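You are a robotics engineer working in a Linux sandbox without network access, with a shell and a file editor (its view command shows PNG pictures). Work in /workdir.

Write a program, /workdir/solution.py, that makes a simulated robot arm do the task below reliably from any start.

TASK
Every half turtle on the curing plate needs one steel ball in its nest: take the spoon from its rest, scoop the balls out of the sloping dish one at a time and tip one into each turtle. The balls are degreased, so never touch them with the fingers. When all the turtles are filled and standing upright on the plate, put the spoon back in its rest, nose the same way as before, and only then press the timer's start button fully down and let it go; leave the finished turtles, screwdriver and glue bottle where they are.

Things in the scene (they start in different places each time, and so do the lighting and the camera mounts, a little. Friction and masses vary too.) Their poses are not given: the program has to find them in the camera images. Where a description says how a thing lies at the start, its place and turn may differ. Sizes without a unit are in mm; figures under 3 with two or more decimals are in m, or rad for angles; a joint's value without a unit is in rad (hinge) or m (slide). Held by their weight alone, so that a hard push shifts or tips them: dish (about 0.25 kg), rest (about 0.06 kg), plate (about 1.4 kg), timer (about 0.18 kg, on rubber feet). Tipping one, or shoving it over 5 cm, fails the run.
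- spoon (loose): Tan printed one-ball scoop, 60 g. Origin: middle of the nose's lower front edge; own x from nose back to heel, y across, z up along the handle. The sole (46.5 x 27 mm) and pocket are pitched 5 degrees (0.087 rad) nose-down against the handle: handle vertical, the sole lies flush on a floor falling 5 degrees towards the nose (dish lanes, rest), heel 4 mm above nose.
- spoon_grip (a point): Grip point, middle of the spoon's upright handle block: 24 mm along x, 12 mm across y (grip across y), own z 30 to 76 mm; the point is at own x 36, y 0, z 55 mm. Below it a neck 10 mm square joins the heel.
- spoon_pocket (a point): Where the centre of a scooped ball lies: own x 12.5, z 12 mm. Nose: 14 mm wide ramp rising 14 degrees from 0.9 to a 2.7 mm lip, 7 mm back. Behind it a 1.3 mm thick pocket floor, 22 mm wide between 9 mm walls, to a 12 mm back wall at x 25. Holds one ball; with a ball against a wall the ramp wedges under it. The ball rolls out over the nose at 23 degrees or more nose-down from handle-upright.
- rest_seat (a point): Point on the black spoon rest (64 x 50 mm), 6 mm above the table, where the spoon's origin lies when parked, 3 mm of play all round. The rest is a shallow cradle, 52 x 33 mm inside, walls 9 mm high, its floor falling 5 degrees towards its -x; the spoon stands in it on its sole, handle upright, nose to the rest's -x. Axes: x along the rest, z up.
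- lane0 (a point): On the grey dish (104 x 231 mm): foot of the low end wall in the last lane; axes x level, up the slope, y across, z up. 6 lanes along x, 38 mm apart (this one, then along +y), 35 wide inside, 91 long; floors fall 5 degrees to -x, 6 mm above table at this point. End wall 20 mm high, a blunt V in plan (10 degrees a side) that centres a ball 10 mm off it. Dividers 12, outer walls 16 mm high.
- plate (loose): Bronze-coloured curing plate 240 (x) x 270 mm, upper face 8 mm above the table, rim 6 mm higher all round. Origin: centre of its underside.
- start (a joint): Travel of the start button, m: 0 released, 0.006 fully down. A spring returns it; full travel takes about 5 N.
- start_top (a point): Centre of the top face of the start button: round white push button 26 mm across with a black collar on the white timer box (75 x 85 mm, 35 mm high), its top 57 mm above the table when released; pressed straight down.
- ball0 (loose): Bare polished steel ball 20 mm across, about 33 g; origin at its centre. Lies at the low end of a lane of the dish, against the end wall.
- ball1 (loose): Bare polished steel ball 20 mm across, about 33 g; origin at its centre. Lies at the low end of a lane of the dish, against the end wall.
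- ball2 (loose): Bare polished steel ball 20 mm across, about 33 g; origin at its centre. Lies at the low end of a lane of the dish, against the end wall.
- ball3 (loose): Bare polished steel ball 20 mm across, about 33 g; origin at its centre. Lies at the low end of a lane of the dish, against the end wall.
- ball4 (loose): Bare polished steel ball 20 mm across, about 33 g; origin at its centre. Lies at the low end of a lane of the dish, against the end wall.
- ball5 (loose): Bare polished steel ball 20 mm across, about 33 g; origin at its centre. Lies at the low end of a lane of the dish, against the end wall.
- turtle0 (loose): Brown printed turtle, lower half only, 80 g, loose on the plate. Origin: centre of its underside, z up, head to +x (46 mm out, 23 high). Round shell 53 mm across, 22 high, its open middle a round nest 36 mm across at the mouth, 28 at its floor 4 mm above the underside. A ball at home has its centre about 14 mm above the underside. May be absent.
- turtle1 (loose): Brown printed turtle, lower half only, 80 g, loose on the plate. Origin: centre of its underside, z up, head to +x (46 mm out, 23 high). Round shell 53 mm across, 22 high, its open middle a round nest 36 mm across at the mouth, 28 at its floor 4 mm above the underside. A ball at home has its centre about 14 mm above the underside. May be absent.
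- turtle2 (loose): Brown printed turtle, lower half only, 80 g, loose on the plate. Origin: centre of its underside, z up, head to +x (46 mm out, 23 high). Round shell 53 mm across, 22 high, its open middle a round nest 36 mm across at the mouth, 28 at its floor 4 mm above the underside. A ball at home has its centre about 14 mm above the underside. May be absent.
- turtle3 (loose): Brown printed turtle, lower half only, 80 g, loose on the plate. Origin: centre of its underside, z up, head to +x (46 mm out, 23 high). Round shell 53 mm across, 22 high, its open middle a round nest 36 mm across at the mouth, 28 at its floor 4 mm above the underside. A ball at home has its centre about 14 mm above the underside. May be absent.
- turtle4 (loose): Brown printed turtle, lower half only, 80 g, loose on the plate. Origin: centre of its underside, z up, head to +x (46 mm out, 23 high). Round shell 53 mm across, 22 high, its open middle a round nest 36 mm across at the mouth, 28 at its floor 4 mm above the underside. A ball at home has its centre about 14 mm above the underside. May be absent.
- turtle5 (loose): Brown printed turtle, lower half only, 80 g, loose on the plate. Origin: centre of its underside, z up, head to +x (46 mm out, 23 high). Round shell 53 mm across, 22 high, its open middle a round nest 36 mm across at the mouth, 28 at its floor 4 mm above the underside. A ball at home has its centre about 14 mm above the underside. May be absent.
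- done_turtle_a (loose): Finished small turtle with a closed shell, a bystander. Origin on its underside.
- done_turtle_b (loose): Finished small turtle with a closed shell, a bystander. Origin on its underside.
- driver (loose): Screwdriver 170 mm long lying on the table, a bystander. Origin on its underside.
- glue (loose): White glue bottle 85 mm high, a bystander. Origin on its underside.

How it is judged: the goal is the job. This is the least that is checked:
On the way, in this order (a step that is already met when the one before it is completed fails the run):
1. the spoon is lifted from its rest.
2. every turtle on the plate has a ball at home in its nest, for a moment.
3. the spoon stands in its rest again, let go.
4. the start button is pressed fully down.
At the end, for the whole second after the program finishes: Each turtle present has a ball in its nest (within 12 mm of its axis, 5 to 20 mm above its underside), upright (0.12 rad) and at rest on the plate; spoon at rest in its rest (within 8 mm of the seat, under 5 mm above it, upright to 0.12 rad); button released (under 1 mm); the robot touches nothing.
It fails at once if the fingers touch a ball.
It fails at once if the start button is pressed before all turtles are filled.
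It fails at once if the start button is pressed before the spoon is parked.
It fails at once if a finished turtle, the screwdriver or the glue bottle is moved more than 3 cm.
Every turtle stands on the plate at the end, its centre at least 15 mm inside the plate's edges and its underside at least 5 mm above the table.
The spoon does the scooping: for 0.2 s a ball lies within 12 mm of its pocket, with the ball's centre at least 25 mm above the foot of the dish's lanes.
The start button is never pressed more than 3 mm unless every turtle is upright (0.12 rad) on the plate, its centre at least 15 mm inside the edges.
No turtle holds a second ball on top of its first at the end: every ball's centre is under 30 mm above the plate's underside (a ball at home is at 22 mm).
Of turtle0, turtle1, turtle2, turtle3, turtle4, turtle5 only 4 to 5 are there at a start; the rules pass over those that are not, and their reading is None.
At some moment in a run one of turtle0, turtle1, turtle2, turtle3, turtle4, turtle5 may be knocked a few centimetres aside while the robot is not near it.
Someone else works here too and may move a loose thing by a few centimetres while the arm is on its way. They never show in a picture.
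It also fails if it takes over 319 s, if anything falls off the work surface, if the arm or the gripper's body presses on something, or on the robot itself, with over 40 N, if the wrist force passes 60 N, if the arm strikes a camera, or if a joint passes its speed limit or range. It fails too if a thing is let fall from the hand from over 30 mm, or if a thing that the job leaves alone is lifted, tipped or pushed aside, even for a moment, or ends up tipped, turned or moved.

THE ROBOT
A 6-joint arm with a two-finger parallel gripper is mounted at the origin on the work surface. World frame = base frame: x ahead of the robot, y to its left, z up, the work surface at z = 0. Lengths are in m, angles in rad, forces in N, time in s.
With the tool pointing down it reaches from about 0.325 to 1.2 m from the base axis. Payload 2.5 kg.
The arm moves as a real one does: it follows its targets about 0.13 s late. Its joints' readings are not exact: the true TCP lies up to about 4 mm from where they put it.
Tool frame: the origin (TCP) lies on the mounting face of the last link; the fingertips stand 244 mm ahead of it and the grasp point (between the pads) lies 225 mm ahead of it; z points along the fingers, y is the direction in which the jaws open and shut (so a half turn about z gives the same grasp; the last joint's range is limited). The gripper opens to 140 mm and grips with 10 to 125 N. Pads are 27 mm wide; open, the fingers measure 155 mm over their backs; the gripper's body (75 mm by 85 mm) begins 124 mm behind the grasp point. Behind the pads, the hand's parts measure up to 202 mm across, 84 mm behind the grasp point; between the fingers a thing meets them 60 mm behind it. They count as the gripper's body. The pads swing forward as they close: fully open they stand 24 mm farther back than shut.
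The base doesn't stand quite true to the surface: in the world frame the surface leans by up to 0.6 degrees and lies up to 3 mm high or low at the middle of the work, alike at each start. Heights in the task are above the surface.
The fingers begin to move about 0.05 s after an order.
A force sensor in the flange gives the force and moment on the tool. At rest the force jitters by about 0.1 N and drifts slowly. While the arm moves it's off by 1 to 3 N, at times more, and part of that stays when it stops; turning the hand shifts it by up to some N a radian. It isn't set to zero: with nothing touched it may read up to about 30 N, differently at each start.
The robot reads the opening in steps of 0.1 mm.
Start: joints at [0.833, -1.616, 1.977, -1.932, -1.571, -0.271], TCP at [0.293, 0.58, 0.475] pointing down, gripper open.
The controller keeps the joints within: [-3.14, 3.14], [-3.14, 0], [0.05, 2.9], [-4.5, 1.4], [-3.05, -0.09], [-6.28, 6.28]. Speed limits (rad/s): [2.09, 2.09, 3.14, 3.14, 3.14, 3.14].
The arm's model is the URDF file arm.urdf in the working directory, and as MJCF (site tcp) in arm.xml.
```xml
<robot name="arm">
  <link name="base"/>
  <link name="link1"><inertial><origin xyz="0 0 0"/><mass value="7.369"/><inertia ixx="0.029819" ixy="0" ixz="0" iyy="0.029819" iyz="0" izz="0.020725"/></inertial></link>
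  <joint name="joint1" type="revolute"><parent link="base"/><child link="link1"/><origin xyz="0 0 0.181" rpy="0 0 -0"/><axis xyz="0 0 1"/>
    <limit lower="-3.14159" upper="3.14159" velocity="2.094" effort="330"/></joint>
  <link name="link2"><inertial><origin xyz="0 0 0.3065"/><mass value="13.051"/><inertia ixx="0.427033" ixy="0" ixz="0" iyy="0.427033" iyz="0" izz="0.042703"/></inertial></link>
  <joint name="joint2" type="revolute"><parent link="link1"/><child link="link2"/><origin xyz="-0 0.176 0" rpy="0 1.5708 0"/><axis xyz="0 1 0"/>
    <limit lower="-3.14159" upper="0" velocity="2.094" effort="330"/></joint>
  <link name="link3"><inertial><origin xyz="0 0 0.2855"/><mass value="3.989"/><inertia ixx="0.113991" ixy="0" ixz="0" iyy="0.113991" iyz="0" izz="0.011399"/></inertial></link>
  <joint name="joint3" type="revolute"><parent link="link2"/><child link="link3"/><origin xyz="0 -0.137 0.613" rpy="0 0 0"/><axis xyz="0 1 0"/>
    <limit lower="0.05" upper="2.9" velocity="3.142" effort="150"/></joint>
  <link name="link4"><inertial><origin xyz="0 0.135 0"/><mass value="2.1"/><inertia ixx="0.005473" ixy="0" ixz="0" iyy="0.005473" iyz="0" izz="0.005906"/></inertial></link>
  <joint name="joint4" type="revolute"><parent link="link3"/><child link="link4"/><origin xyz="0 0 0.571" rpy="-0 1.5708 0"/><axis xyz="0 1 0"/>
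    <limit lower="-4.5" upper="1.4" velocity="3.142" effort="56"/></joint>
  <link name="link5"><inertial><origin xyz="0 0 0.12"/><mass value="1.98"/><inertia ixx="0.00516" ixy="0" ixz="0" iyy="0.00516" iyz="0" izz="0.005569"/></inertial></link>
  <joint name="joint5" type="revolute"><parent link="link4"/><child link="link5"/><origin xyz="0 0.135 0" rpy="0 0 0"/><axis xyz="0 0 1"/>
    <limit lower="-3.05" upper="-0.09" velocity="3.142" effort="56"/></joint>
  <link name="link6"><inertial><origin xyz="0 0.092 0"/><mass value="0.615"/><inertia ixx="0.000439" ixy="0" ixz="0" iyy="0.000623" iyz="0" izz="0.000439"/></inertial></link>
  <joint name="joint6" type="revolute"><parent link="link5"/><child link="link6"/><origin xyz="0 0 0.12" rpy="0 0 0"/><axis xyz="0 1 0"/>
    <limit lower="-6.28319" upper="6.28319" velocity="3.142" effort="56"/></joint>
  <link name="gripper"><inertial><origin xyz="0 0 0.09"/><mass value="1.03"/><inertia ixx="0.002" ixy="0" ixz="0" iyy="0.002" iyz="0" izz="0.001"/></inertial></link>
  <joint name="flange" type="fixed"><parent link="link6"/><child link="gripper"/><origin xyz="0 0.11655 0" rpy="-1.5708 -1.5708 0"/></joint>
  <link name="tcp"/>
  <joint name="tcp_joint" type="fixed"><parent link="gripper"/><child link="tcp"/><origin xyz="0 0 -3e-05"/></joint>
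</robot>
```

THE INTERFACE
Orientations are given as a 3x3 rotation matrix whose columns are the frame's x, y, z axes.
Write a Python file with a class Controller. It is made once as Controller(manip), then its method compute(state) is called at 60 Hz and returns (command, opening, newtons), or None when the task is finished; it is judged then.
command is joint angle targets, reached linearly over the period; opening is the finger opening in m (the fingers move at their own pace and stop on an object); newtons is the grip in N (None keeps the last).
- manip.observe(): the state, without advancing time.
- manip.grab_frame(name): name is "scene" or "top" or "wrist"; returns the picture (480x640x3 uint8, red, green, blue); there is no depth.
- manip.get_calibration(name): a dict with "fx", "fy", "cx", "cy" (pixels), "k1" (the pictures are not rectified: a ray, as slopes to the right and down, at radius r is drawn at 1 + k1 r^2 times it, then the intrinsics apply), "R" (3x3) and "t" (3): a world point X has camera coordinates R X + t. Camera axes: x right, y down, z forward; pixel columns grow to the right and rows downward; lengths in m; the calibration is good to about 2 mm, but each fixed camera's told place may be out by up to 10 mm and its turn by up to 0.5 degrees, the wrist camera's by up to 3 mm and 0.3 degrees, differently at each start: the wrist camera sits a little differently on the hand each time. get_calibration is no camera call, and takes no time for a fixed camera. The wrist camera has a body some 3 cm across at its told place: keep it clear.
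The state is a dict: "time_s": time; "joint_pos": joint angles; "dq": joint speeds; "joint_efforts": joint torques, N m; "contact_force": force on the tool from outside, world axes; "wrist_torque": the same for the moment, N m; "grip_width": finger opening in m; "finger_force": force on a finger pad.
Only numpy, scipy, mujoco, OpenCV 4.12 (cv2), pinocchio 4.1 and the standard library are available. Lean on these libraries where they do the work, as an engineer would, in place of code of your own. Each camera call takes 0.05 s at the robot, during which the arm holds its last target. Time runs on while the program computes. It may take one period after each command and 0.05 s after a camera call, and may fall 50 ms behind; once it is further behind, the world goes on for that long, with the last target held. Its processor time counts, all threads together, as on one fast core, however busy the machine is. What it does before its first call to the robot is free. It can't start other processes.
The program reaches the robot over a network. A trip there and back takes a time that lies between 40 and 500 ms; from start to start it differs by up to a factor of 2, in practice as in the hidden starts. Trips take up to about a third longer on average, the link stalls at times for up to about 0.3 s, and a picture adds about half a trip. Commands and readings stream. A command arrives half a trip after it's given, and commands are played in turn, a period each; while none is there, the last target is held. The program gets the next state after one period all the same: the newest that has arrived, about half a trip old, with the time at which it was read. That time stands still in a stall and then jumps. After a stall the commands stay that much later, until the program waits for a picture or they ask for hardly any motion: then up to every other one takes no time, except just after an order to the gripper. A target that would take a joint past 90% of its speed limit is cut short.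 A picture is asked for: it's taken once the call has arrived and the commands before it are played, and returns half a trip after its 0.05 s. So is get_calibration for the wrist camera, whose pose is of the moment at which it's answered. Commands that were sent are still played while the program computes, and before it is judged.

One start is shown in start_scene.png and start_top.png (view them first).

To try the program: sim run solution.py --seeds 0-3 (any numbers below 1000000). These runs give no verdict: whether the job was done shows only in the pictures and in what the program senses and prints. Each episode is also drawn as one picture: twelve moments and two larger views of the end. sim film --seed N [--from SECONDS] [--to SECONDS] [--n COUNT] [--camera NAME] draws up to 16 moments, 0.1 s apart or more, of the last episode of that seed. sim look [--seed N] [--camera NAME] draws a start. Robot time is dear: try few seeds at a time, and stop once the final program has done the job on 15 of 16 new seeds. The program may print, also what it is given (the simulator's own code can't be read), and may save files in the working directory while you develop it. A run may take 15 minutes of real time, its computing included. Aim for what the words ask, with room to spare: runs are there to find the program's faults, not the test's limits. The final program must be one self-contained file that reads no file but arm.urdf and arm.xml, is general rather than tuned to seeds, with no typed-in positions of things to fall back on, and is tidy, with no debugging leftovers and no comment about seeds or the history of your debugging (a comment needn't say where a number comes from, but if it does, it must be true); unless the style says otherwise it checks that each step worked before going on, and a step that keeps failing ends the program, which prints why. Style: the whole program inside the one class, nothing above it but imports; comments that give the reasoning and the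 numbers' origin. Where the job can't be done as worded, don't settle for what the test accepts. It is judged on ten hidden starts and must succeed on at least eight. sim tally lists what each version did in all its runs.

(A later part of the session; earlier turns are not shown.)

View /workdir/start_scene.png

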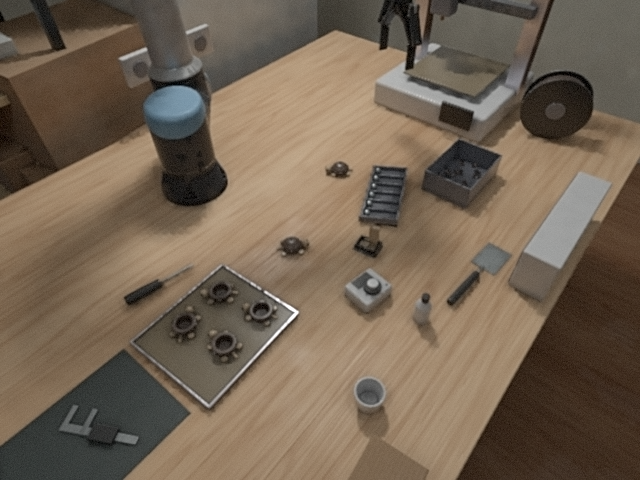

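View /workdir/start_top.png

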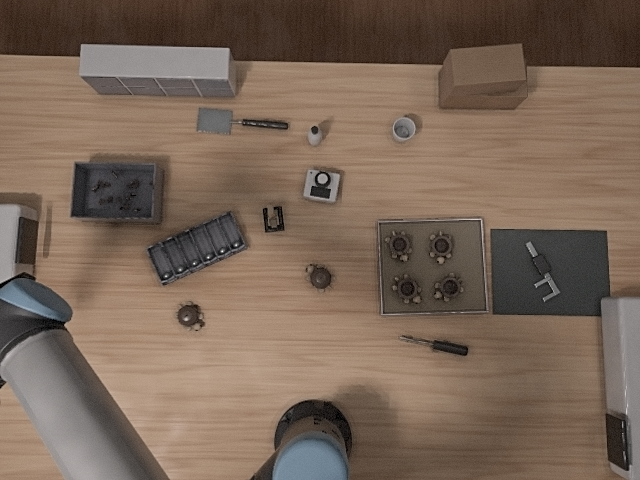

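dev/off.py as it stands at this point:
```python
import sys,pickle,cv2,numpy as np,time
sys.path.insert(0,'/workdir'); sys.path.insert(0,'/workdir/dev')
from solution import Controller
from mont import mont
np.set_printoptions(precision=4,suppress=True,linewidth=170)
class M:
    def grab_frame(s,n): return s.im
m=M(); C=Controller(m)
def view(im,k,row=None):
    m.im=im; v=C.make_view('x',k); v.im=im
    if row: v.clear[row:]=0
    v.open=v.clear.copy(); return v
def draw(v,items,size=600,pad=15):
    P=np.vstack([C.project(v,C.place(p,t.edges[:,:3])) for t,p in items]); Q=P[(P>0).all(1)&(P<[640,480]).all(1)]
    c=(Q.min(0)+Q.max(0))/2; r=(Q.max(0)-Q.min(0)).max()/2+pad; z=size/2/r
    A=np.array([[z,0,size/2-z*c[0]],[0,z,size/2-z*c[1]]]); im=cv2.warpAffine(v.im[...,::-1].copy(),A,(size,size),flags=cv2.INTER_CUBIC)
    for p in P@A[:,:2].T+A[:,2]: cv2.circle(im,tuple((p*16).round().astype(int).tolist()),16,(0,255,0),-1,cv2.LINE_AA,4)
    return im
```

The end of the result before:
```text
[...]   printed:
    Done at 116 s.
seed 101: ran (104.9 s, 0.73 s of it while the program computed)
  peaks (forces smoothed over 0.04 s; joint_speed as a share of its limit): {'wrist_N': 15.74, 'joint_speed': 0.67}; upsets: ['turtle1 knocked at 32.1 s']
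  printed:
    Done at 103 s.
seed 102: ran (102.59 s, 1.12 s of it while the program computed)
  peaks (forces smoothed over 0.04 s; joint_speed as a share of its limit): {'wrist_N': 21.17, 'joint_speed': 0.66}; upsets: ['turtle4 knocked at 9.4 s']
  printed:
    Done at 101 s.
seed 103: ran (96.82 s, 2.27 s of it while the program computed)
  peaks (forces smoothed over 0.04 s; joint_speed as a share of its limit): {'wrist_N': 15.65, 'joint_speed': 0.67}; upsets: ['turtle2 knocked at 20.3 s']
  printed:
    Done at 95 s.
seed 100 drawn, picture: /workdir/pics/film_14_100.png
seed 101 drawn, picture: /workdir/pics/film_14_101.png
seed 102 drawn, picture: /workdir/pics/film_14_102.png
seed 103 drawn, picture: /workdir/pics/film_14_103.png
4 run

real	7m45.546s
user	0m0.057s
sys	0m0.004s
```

```bash
cd /workdir; cat > dev/ends.py <<'E'
import cv2,numpy as np,glob,sys
I=[cv2.putText(cv2.imread(sorted(glob.glob(f'pics/film_*_{i}.png'))[-1])[675:].copy(),i,(480,40),0,1,(0,0,255),2) for i in sys.argv[1:]]
cv2.imwrite('m2.png',np.vstack([np.hstack(I[i:i+2]) for i in range(0,len(I),2)]))
E
time sim run solution.py --seeds 104-107; python dev/ends.py $(seq 100 107)
```

View /workdir/m2.png

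```text
seed 104: ran (103.39 s, 1.8 s of it while the program computed)
  peaks (forces smoothed over 0.04 s; joint_speed as a share of its limit): {'wrist_N': 21.77, 'joint_speed': 0.72}; upsets: ['turtle0 knocked at 25.3 s']
  printed:
    Done at 102 s.
seed 105: ran (112.71 s, 1.88 s of it while the program computed)
  peaks (forces smoothed over 0.04 s; joint_speed as a share of its limit): {'wrist_N': 16.91, 'joint_speed': 0.69}; upsets: ['turtle3 knocked at 25.3 s']
  printed:
    Done at 111 s.
seed 106: ran (127.29 s, 2.39 s of it while the program computed)
  peaks (forces smoothed over 0.04 s; joint_speed as a share of its limit): {'wrist_N': 21.27, 'joint_speed': 0.67}; upsets: ['turtle2 knocked at 39.2 s']
  printed:
    Done at 126 s.
seed 107: ran (114.18 s, 1.98 s of it while the program computed)
  peaks (forces smoothed over 0.04 s; joint_speed as a share of its limit): {'wrist_N': 17.2, 'joint_speed': 0.68}; upsets: ['turtle1 knocked at 49.4 s']
  printed:
    Done at 113 s.
seed 104 drawn, picture: /workdir/pics/film_18_104.png
seed 105 drawn, picture: /workdir/pics/film_18_105.png
seed 106 drawn, picture: /workdir/pics/film_18_106.png
seed 107 drawn, picture: /workdir/pics/film_18_107.png
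4 run

real	8m12.836s
user	0m0.062s
sys	0m0.034s
```

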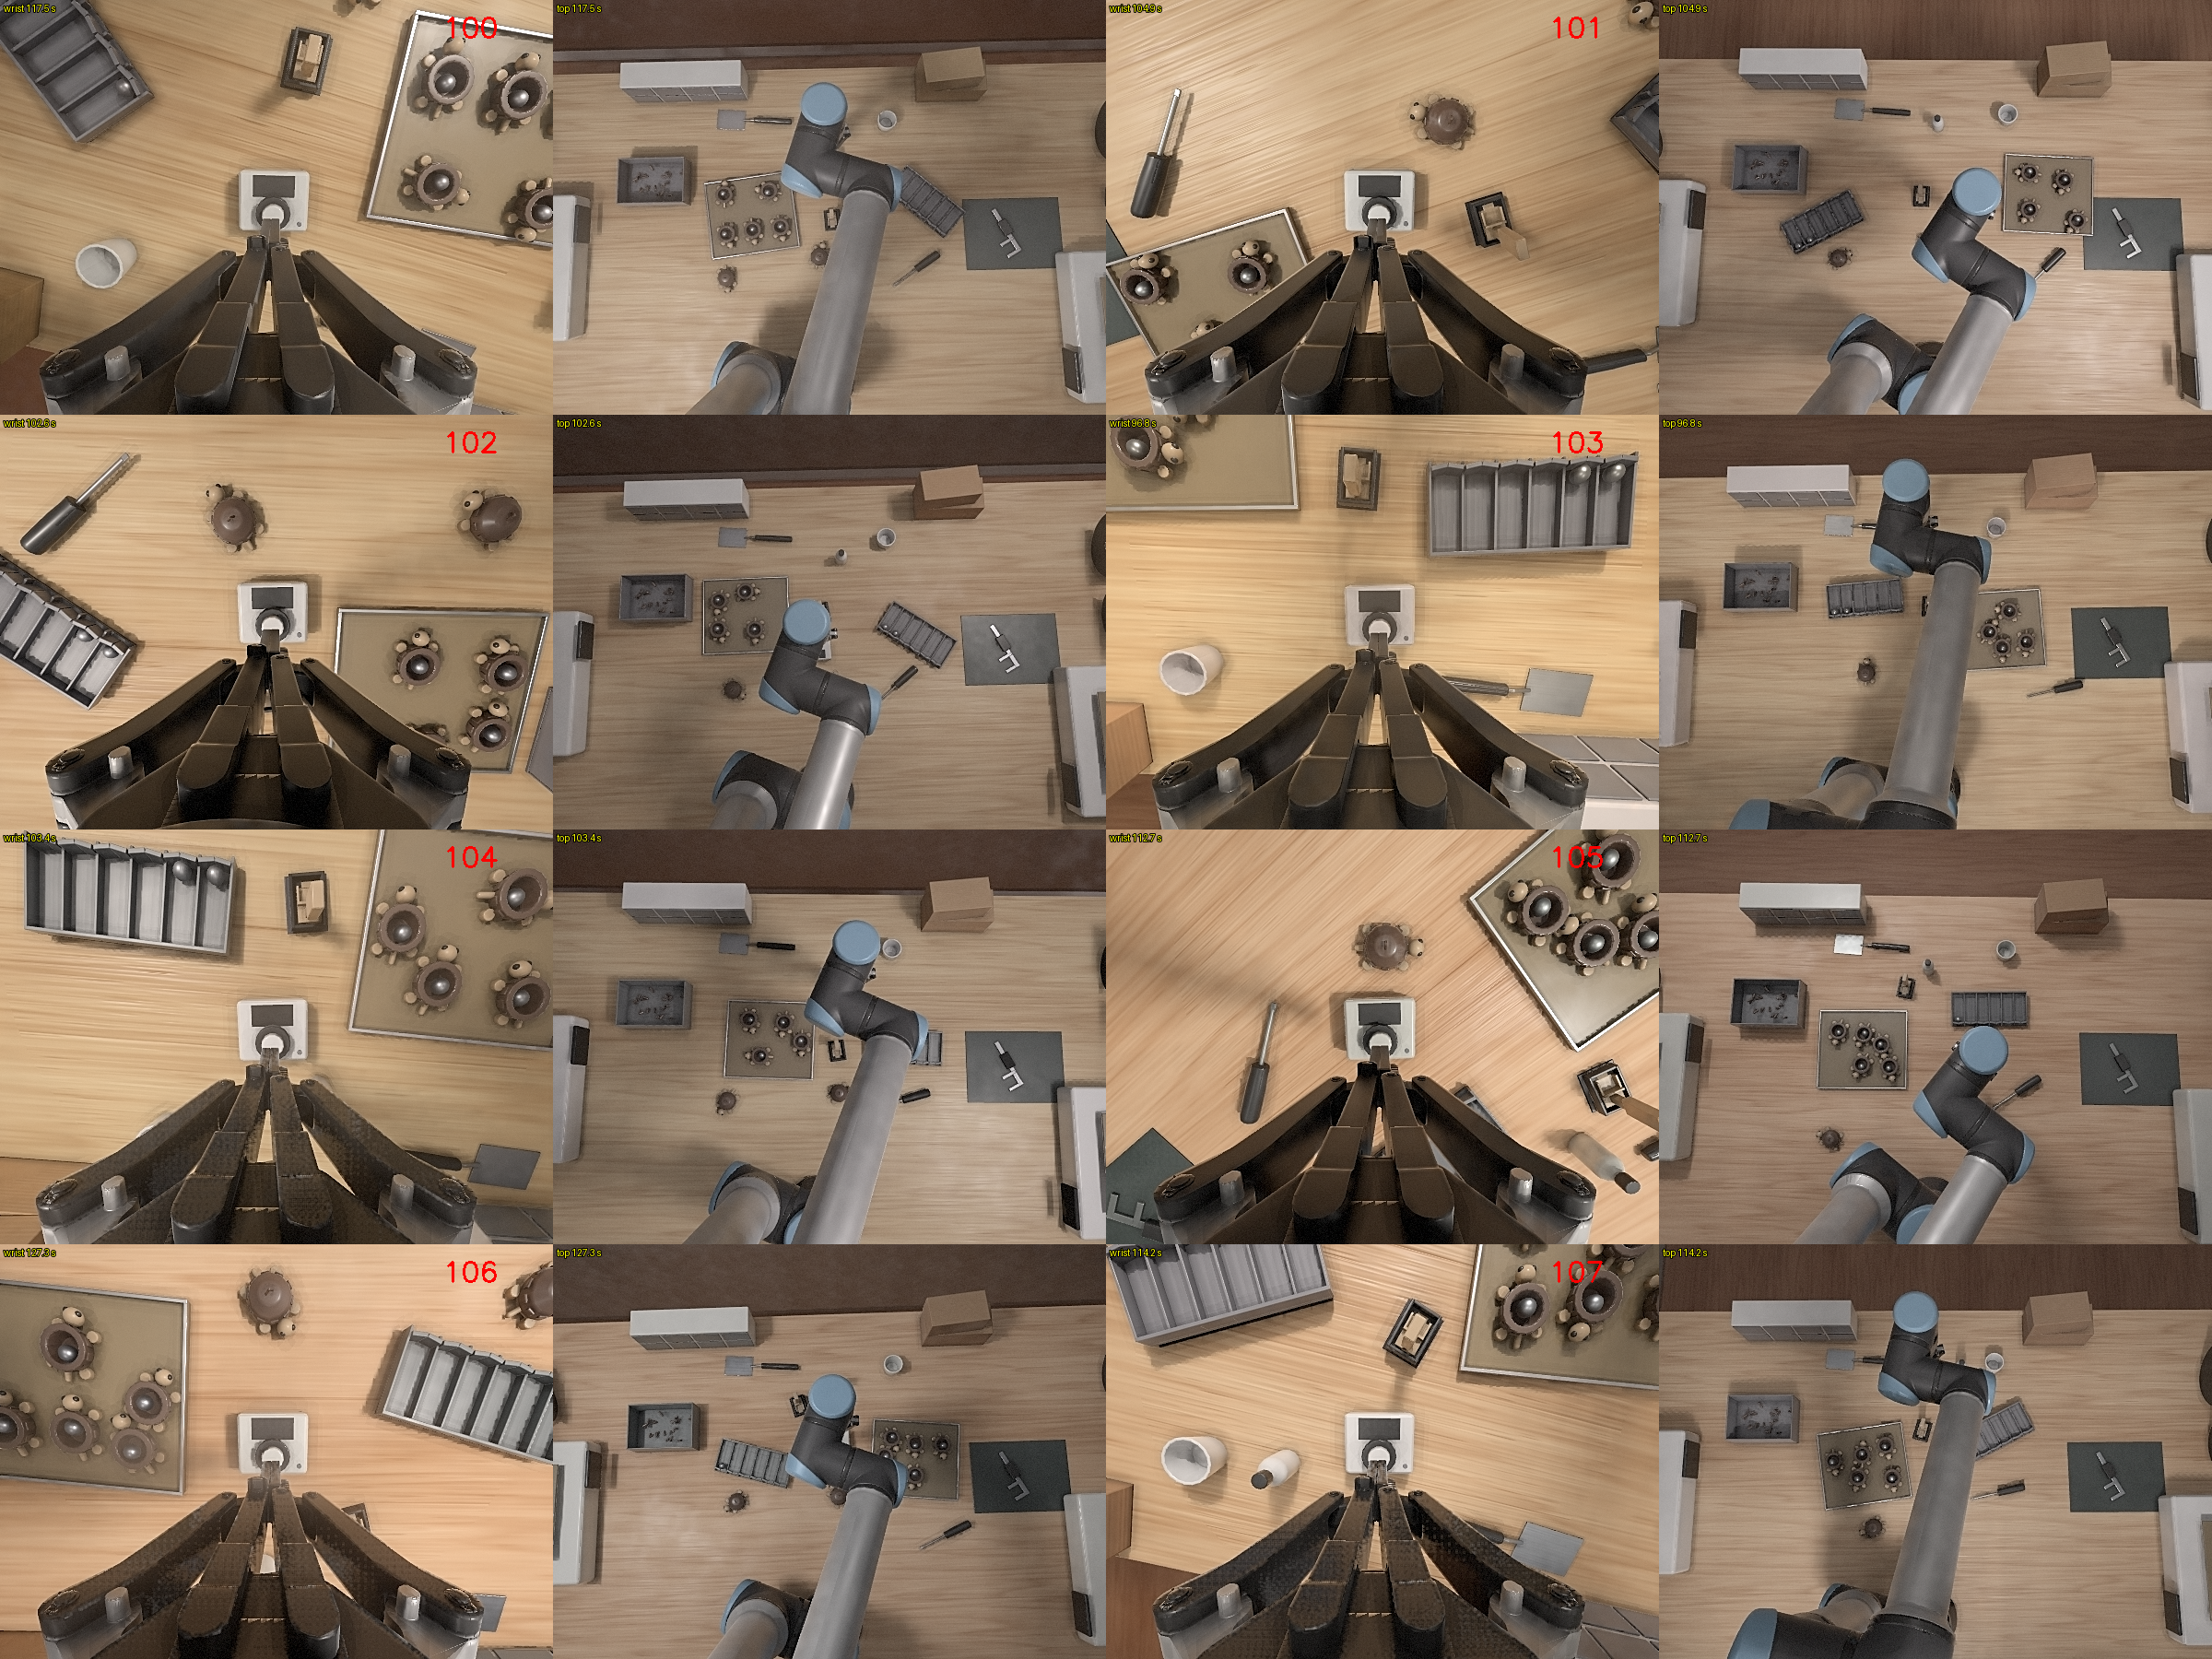

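```bash
cd /workdir; sim film --seed 101 --from 79 --to 85 --n 6 --camera wrist; sim film --seed 104 --from 92 --to 103 --n 6 --camera scene; sim film --seed 103 --from 86 --to 96.5 --n 6 --camera wrist; ls -t pics | head -3; python - <<'E'
import cv2,glob,os,numpy as np
F=sorted(glob.glob('pics/*.png'),key=os.path.getmtime)[-3:]; I=[cv2.imread(f) for f in F]; print([i.shape for i in I]); cv2.imwrite('m.png',np.vstack(I))
E
```

View /workdir/m.png

```bash
cd /workdir; time sim run solution.py --seeds 108-111
```

```text
picture: /workdir/pics/part_0_101.png
picture: /workdir/pics/part_1_104.png
picture: /workdir/pics/part_2_103.png
part_2_103.png
part_1_104.png
part_0_101.png
[(600, 1200, 3), (600, 1200, 3), (600, 1200, 3)]
```

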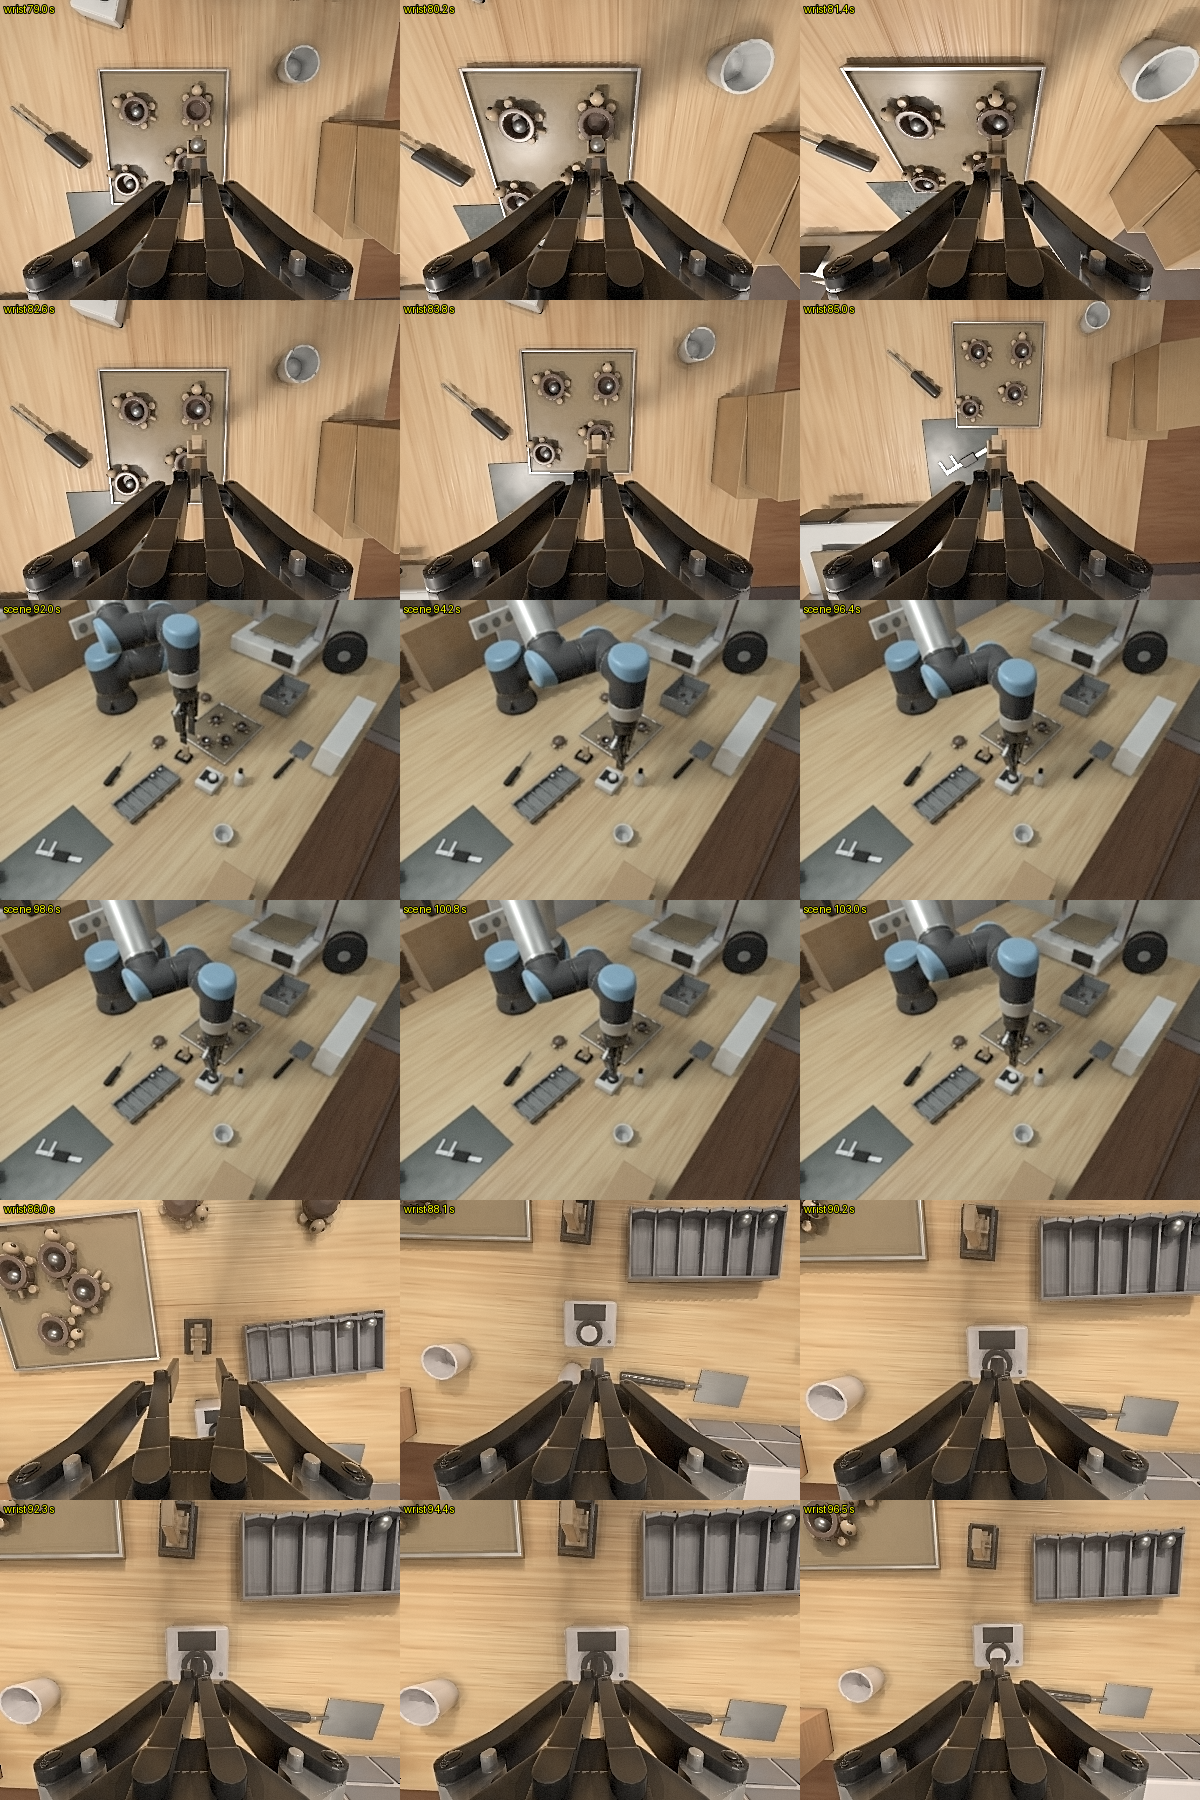

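```text
seed 108: ran (110.39 s, 1.12 s of it while the program computed)
  peaks (forces smoothed over 0.04 s; joint_speed as a share of its limit): {'wrist_N': 18.05, 'joint_speed': 0.69}; upsets: ['turtle3 knocked at 46.9 s']
  printed:
    Done at 109 s.
seed 109: ran (113.93 s, 1.23 s of it while the program computed)
  peaks (forces smoothed over 0.04 s; joint_speed as a share of its limit): {'wrist_N': 17.41, 'joint_speed': 0.67}
  printed:
    Done at 112 s.
seed 110: ran (115.56 s, 1.23 s of it while the program computed)
  peaks (forces smoothed over 0.04 s; joint_speed as a share of its limit): {'wrist_N': 15.44, 'joint_speed': 0.69}; upsets: ['turtle2 knocked at 42.4 s']
  printed:
    Done at 114 s.
seed 111: ran (100.45 s, 1.12 s of it while the program computed)
  peaks (forces smoothed over 0.04 s; joint_speed as a share of its limit): {'wrist_N': 19.12, 'joint_speed': 0.67}; upsets: ['turtle0 knocked at 11.2 s']
  printed:
    Done at 99 s.
seed 108 drawn, picture: /workdir/pics/film_22_108.png
seed 109 drawn, picture: /workdir/pics/film_22_109.png
seed 110 drawn, picture: /workdir/pics/film_22_110.png
seed 111 drawn, picture: /workdir/pics/film_22_111.png
4 run

real	4m15.228s
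user	0m0.044s
sys	0m0.006s
```

```bash
cd /workdir; time sim run solution.py --seeds 112-115; python dev/ends.py $(seq 108 115); sim tally; awk 'length>120' solution.py
```

View /workdir/m2.png

```text
seed 112: ran (119.17 s, 1.91 s of it while the program computed)
  peaks (forces smoothed over 0.04 s; joint_speed as a share of its limit): {'wrist_N': 18.51, 'joint_speed': 0.67}; upsets: ['turtle0 knocked at 48.0 s']
  printed:
    Done at 118 s.
seed 113: ran (108.72 s, 1.65 s of it while the program computed)
  peaks (forces smoothed over 0.04 s; joint_speed as a share of its limit): {'wrist_N': 23.19, 'joint_speed': 0.67}
  printed:
    Done at 107 s.
seed 114: ran (98.8 s, 1.83 s of it while the program computed)
  peaks (forces smoothed over 0.04 s; joint_speed as a share of its limit): {'wrist_N': 16.48, 'joint_speed': 0.67}; upsets: ['turtle1 knocked at 7.8 s']
  printed:
    Done at 97 s.
seed 115: ran (101.52 s, 1.72 s of it while the program computed)
  peaks (forces smoothed over 0.04 s; joint_speed as a share of its limit): {'wrist_N': 19.05, 'joint_speed': 0.67}; upsets: ['turtle0 knocked at 32.5 s']
  printed:
    Done at 100 s.
seed 112 drawn, picture: /workdir/pics/film_26_112.png
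seed 113 drawn, picture: /workdir/pics/film_26_113.png
seed 114 drawn, picture: /workdir/pics/film_26_114.png
seed 115 drawn, picture: /workdir/pics/film_26_115.png
4 run
version 1, dev/p0.py: 1 runs, on seeds 1; peak wrist force 0 N, highest fall 0 mm, largest shift of a thing to be left alone 0 mm
version 2, dev/p1.py: 1 runs, on seeds 1; peak wrist force 1 N, highest fall 0 mm, largest shift of a thing to be left alone 0 mm
version 3, dev/logged.py: 1 runs, on seeds 1; peak wrist force 12 N, highest fall 9 mm, largest shift of a thing to be left alone 0 mm
version 4, dev/logged.py: 1 runs, on seeds 2; peak wrist force 32 N, highest fall 8 mm, largest shift of a thing to be left alone 0 mm
version 5, dev/logged.py: 2 runs, on seeds 3-4; peak wrist force 23 N, highest fall 15 mm, largest shift of a thing to be left alone 0 mm
version 6, dev/logged.py: 4 runs, on seeds 4-7; peak wrist force 20 N, highest fall 15 mm, largest shift of a thing to be left alone 0 mm
version 7, solution.py as it stands: 16 runs, on seeds 100-115; peak wrist force 23 N, highest fall 16 mm, largest shift of a thing to be left alone 0 mm

real	4m11.010s
user	0m0.032s
sys	0m0.016s
```

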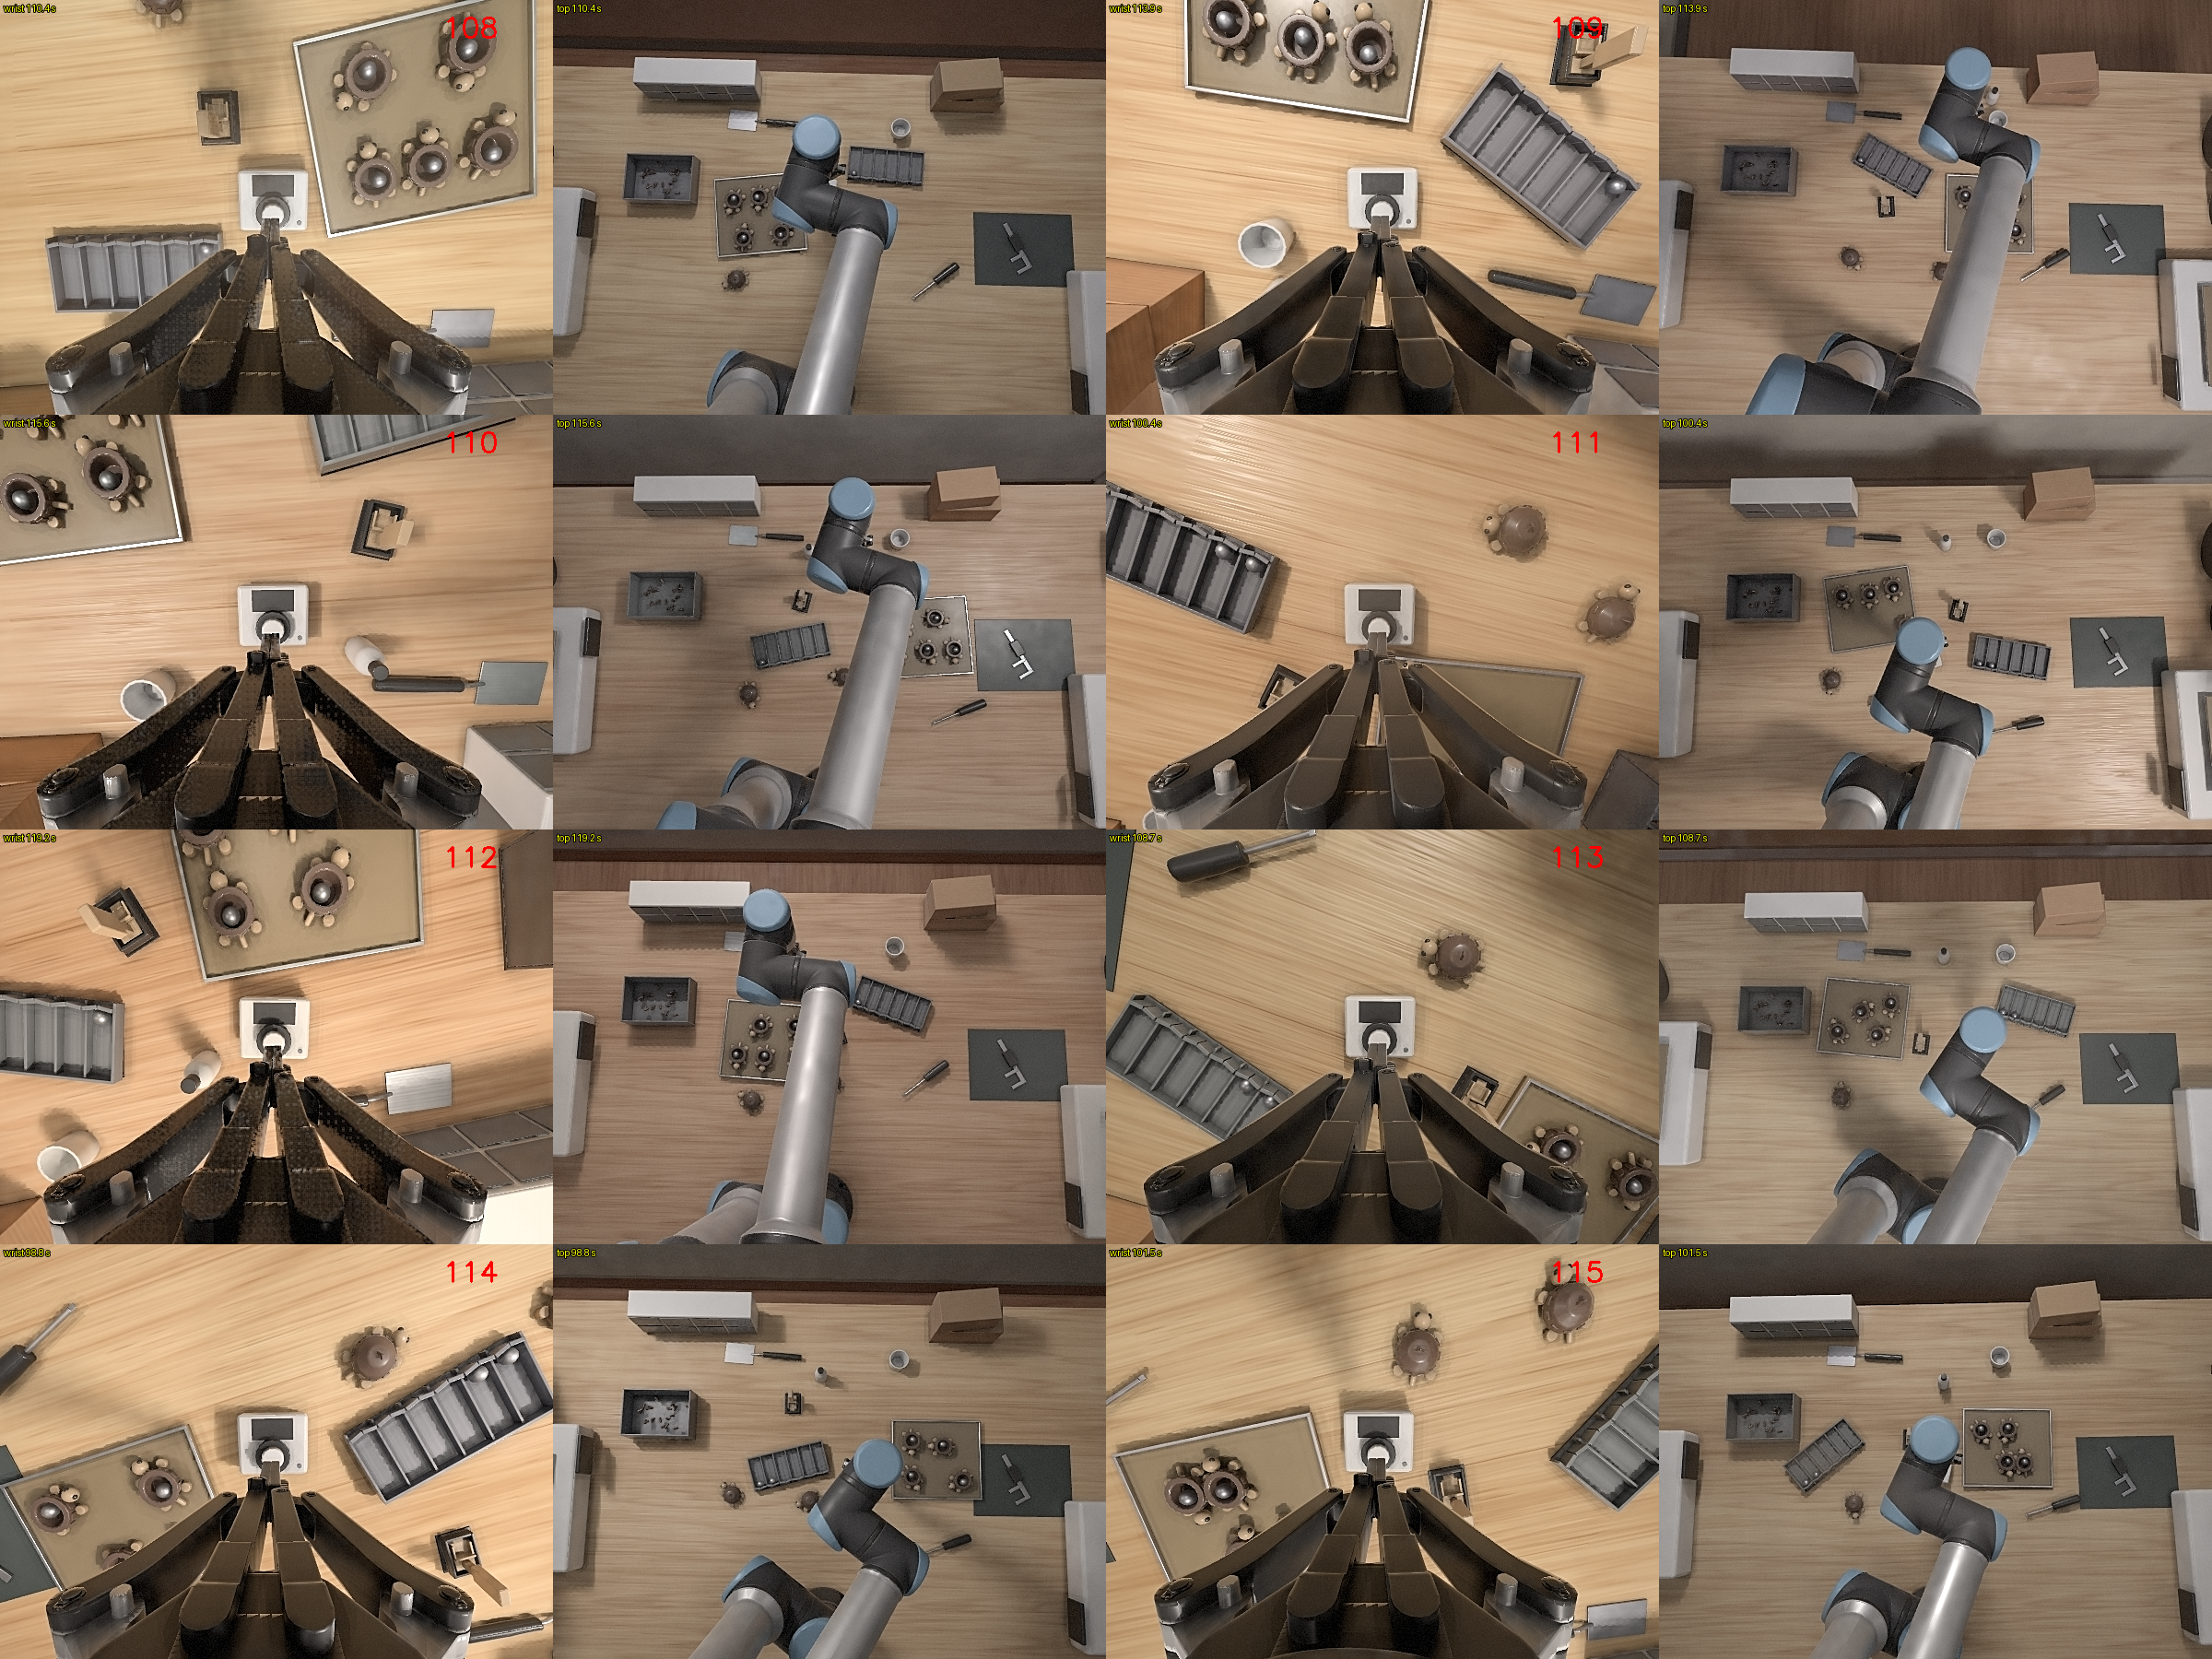

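```bash
cd /workdir; mkdir -p lk; for s in 109 $(seq 200 239); do f=$(sim look --seed $s --camera top | awk '{print $2}'); cp $f lk/$s.png; done
cat > dev/t11.py <<'E'
from off import *
import glob
S,L=pickle.load(open('d/p1.pk','rb')); R=[]; out=[]
for f in sorted(glob.glob('lk/*.png')):
    v=view(cv2.imread(f)[...,::-1].copy(),S[0]['k'])
    r=[C.search(v,th,np.array([.55,0,th.height,0]),(.25,.5),np.pi/2,.003) for th in (C.dish,C.rest,C.plate,C.timer)]
    R.append([np.r_[p[[0,1,3]],s] for p,s in r]); im=v.im[...,::-1].copy()
    for th,(p,s) in zip((C.dish,C.rest,C.plate,C.timer),r):
        for q in C.project(v,C.place(p,th.edges[:,:3])): cv2.circle(im,tuple(q.astype(int).tolist()),0,(0,255,0))
    out.append(cv2.putText(im[70:350,140:530].copy(),f[3:6],(5,20),0,.6,(0,0,255),2))
R=np.array(R); print('min',R.min(0),'max',R.max(0),sep='\n'); print(np.sort(R[:,3,0])[-6:]); mont(out,'m.png',6)
E
python dev/t11.py
```

View /workdir/m.png

```text
min
[[ 0.382  -0.324  -0.6706  0.6892]
 [ 0.397  -0.12   -0.318   0.6964]
 [ 0.403  -0.333  -1.4988  0.6887]
 [ 0.403  -0.144  -0.7527  0.8473]]
max
[[0.625  0.348  0.4268 0.9391]
 [0.694  0.144  0.318  0.912 ]
 [0.649  0.27   0.1292 0.9677]
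 [0.745  0.132  0.5474 0.9256]]
[0.706 0.706 0.712 0.718 0.724 0.745]
```

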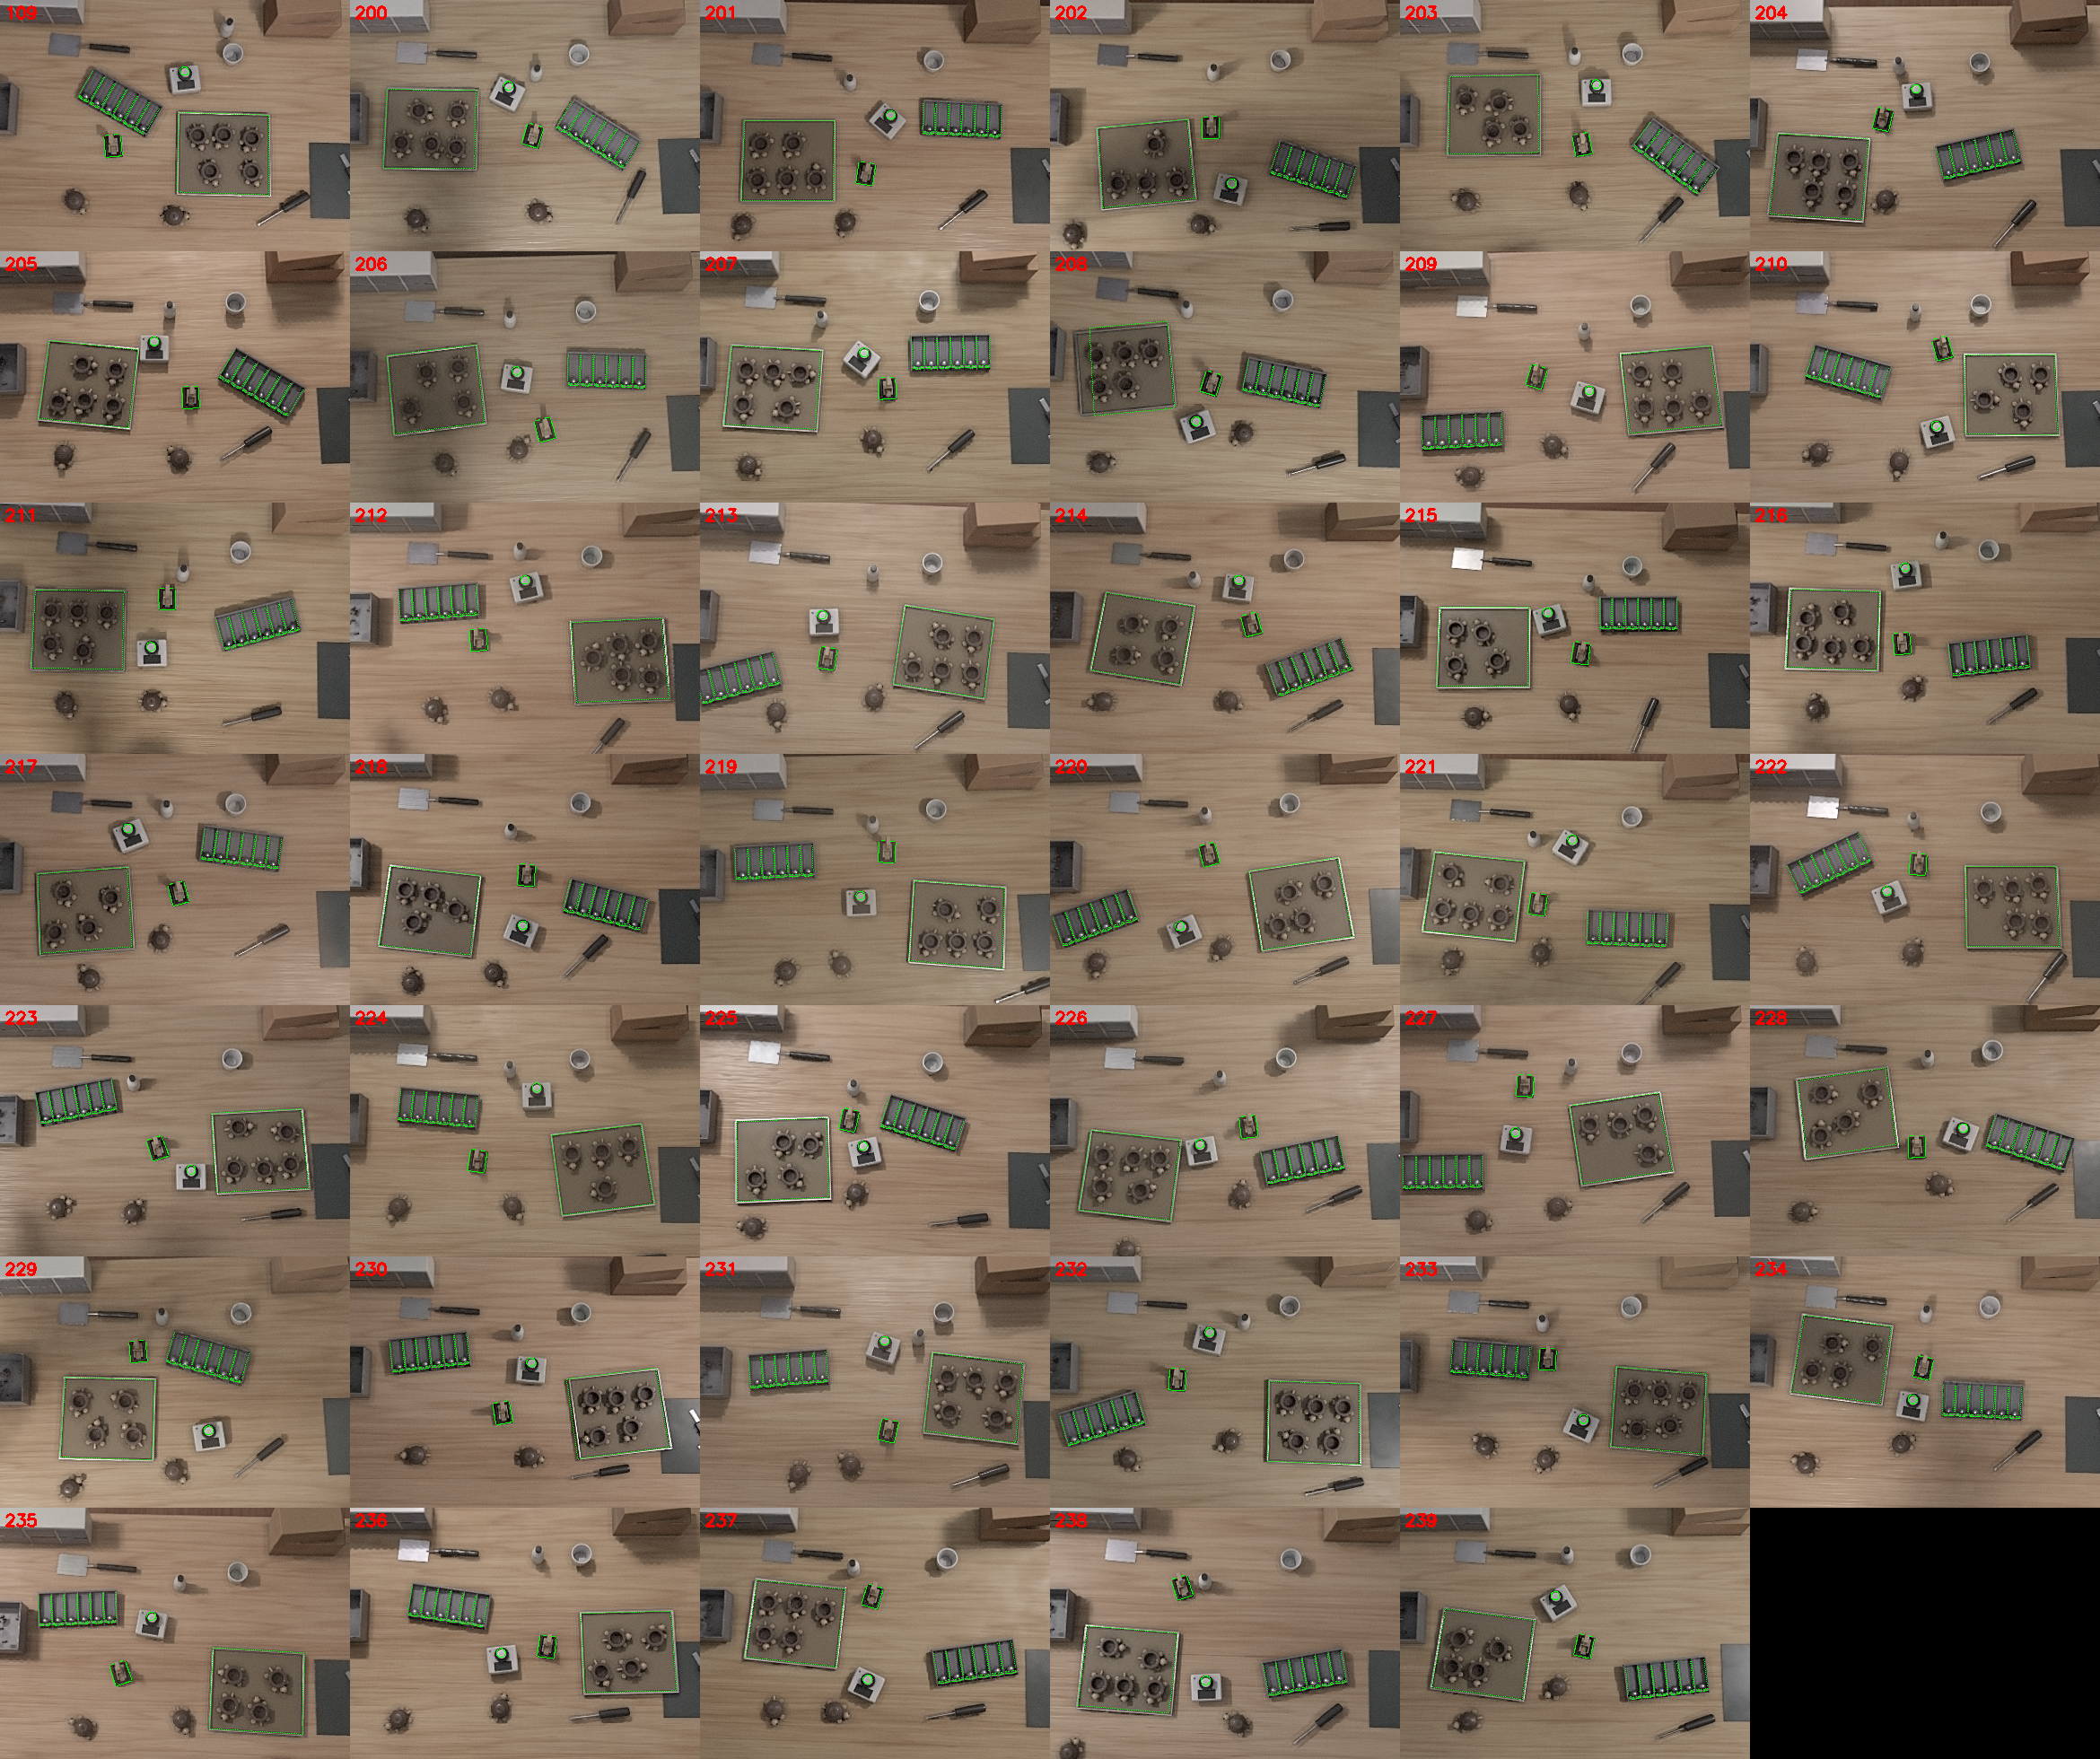

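```bash
cd /workdir; cat > dev/t12.py <<'E'
from off import *
S,L=pickle.load(open('d/p1.pk','rb'))
for dz in (-.04,-.03,-.02,-.01,0,.01,.02,.03,.04):
    k=dict(S[0]['k']); k['t']=k['t']+[0,0,dz]
    v=view(cv2.imread('lk/208.png')[...,::-1].copy(),k)
    print(dz,[(round(p[3],2).item(),round(float(s),2)) for p,s in (C.search(v,th,np.array([.55,0,th.height,0]),(.25,.5),np.pi/2,.003) for th in (C.plate,C.dish))])
E
python dev/t12.py; sim tally | tail -1; head -12 solution.py
```

```text
-0.04 [(0.08, 0.9), (-0.24, 0.8)]
-0.03 [(0.08, 0.85), (-0.24, 0.81)]
-0.02 [(0.08, 0.8), (-0.24, 0.8)]
-0.01 [(0.08, 0.7), (-0.24, 0.81)]
0 [(-1.5, 0.69), (-0.24, 0.81)]
0.01 [(-1.5, 0.69), (-0.24, 0.81)]
0.02 [(-1.5, 0.69), (-0.24, 0.81)]
0.03 [(-1.47, 0.7), (-0.24, 0.79)]
0.04 [(-1.5, 0.72), (-0.24, 0.78)]
version 7, solution.py as it stands: 16 runs, on seeds 100-115; peak wrist force 23 N, highest fall 16 mm, largest shift of a thing to be left alone 0 mm
from functools import cache
from types import SimpleNamespace

import cv2
import mujoco
import numpy as np
from scipy.optimize import least_squares
from scipy.spatial.transform import Rotation


class Controller:
    """Scoops one ball into each half turtle, parks the spoon and starts the timer.
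```

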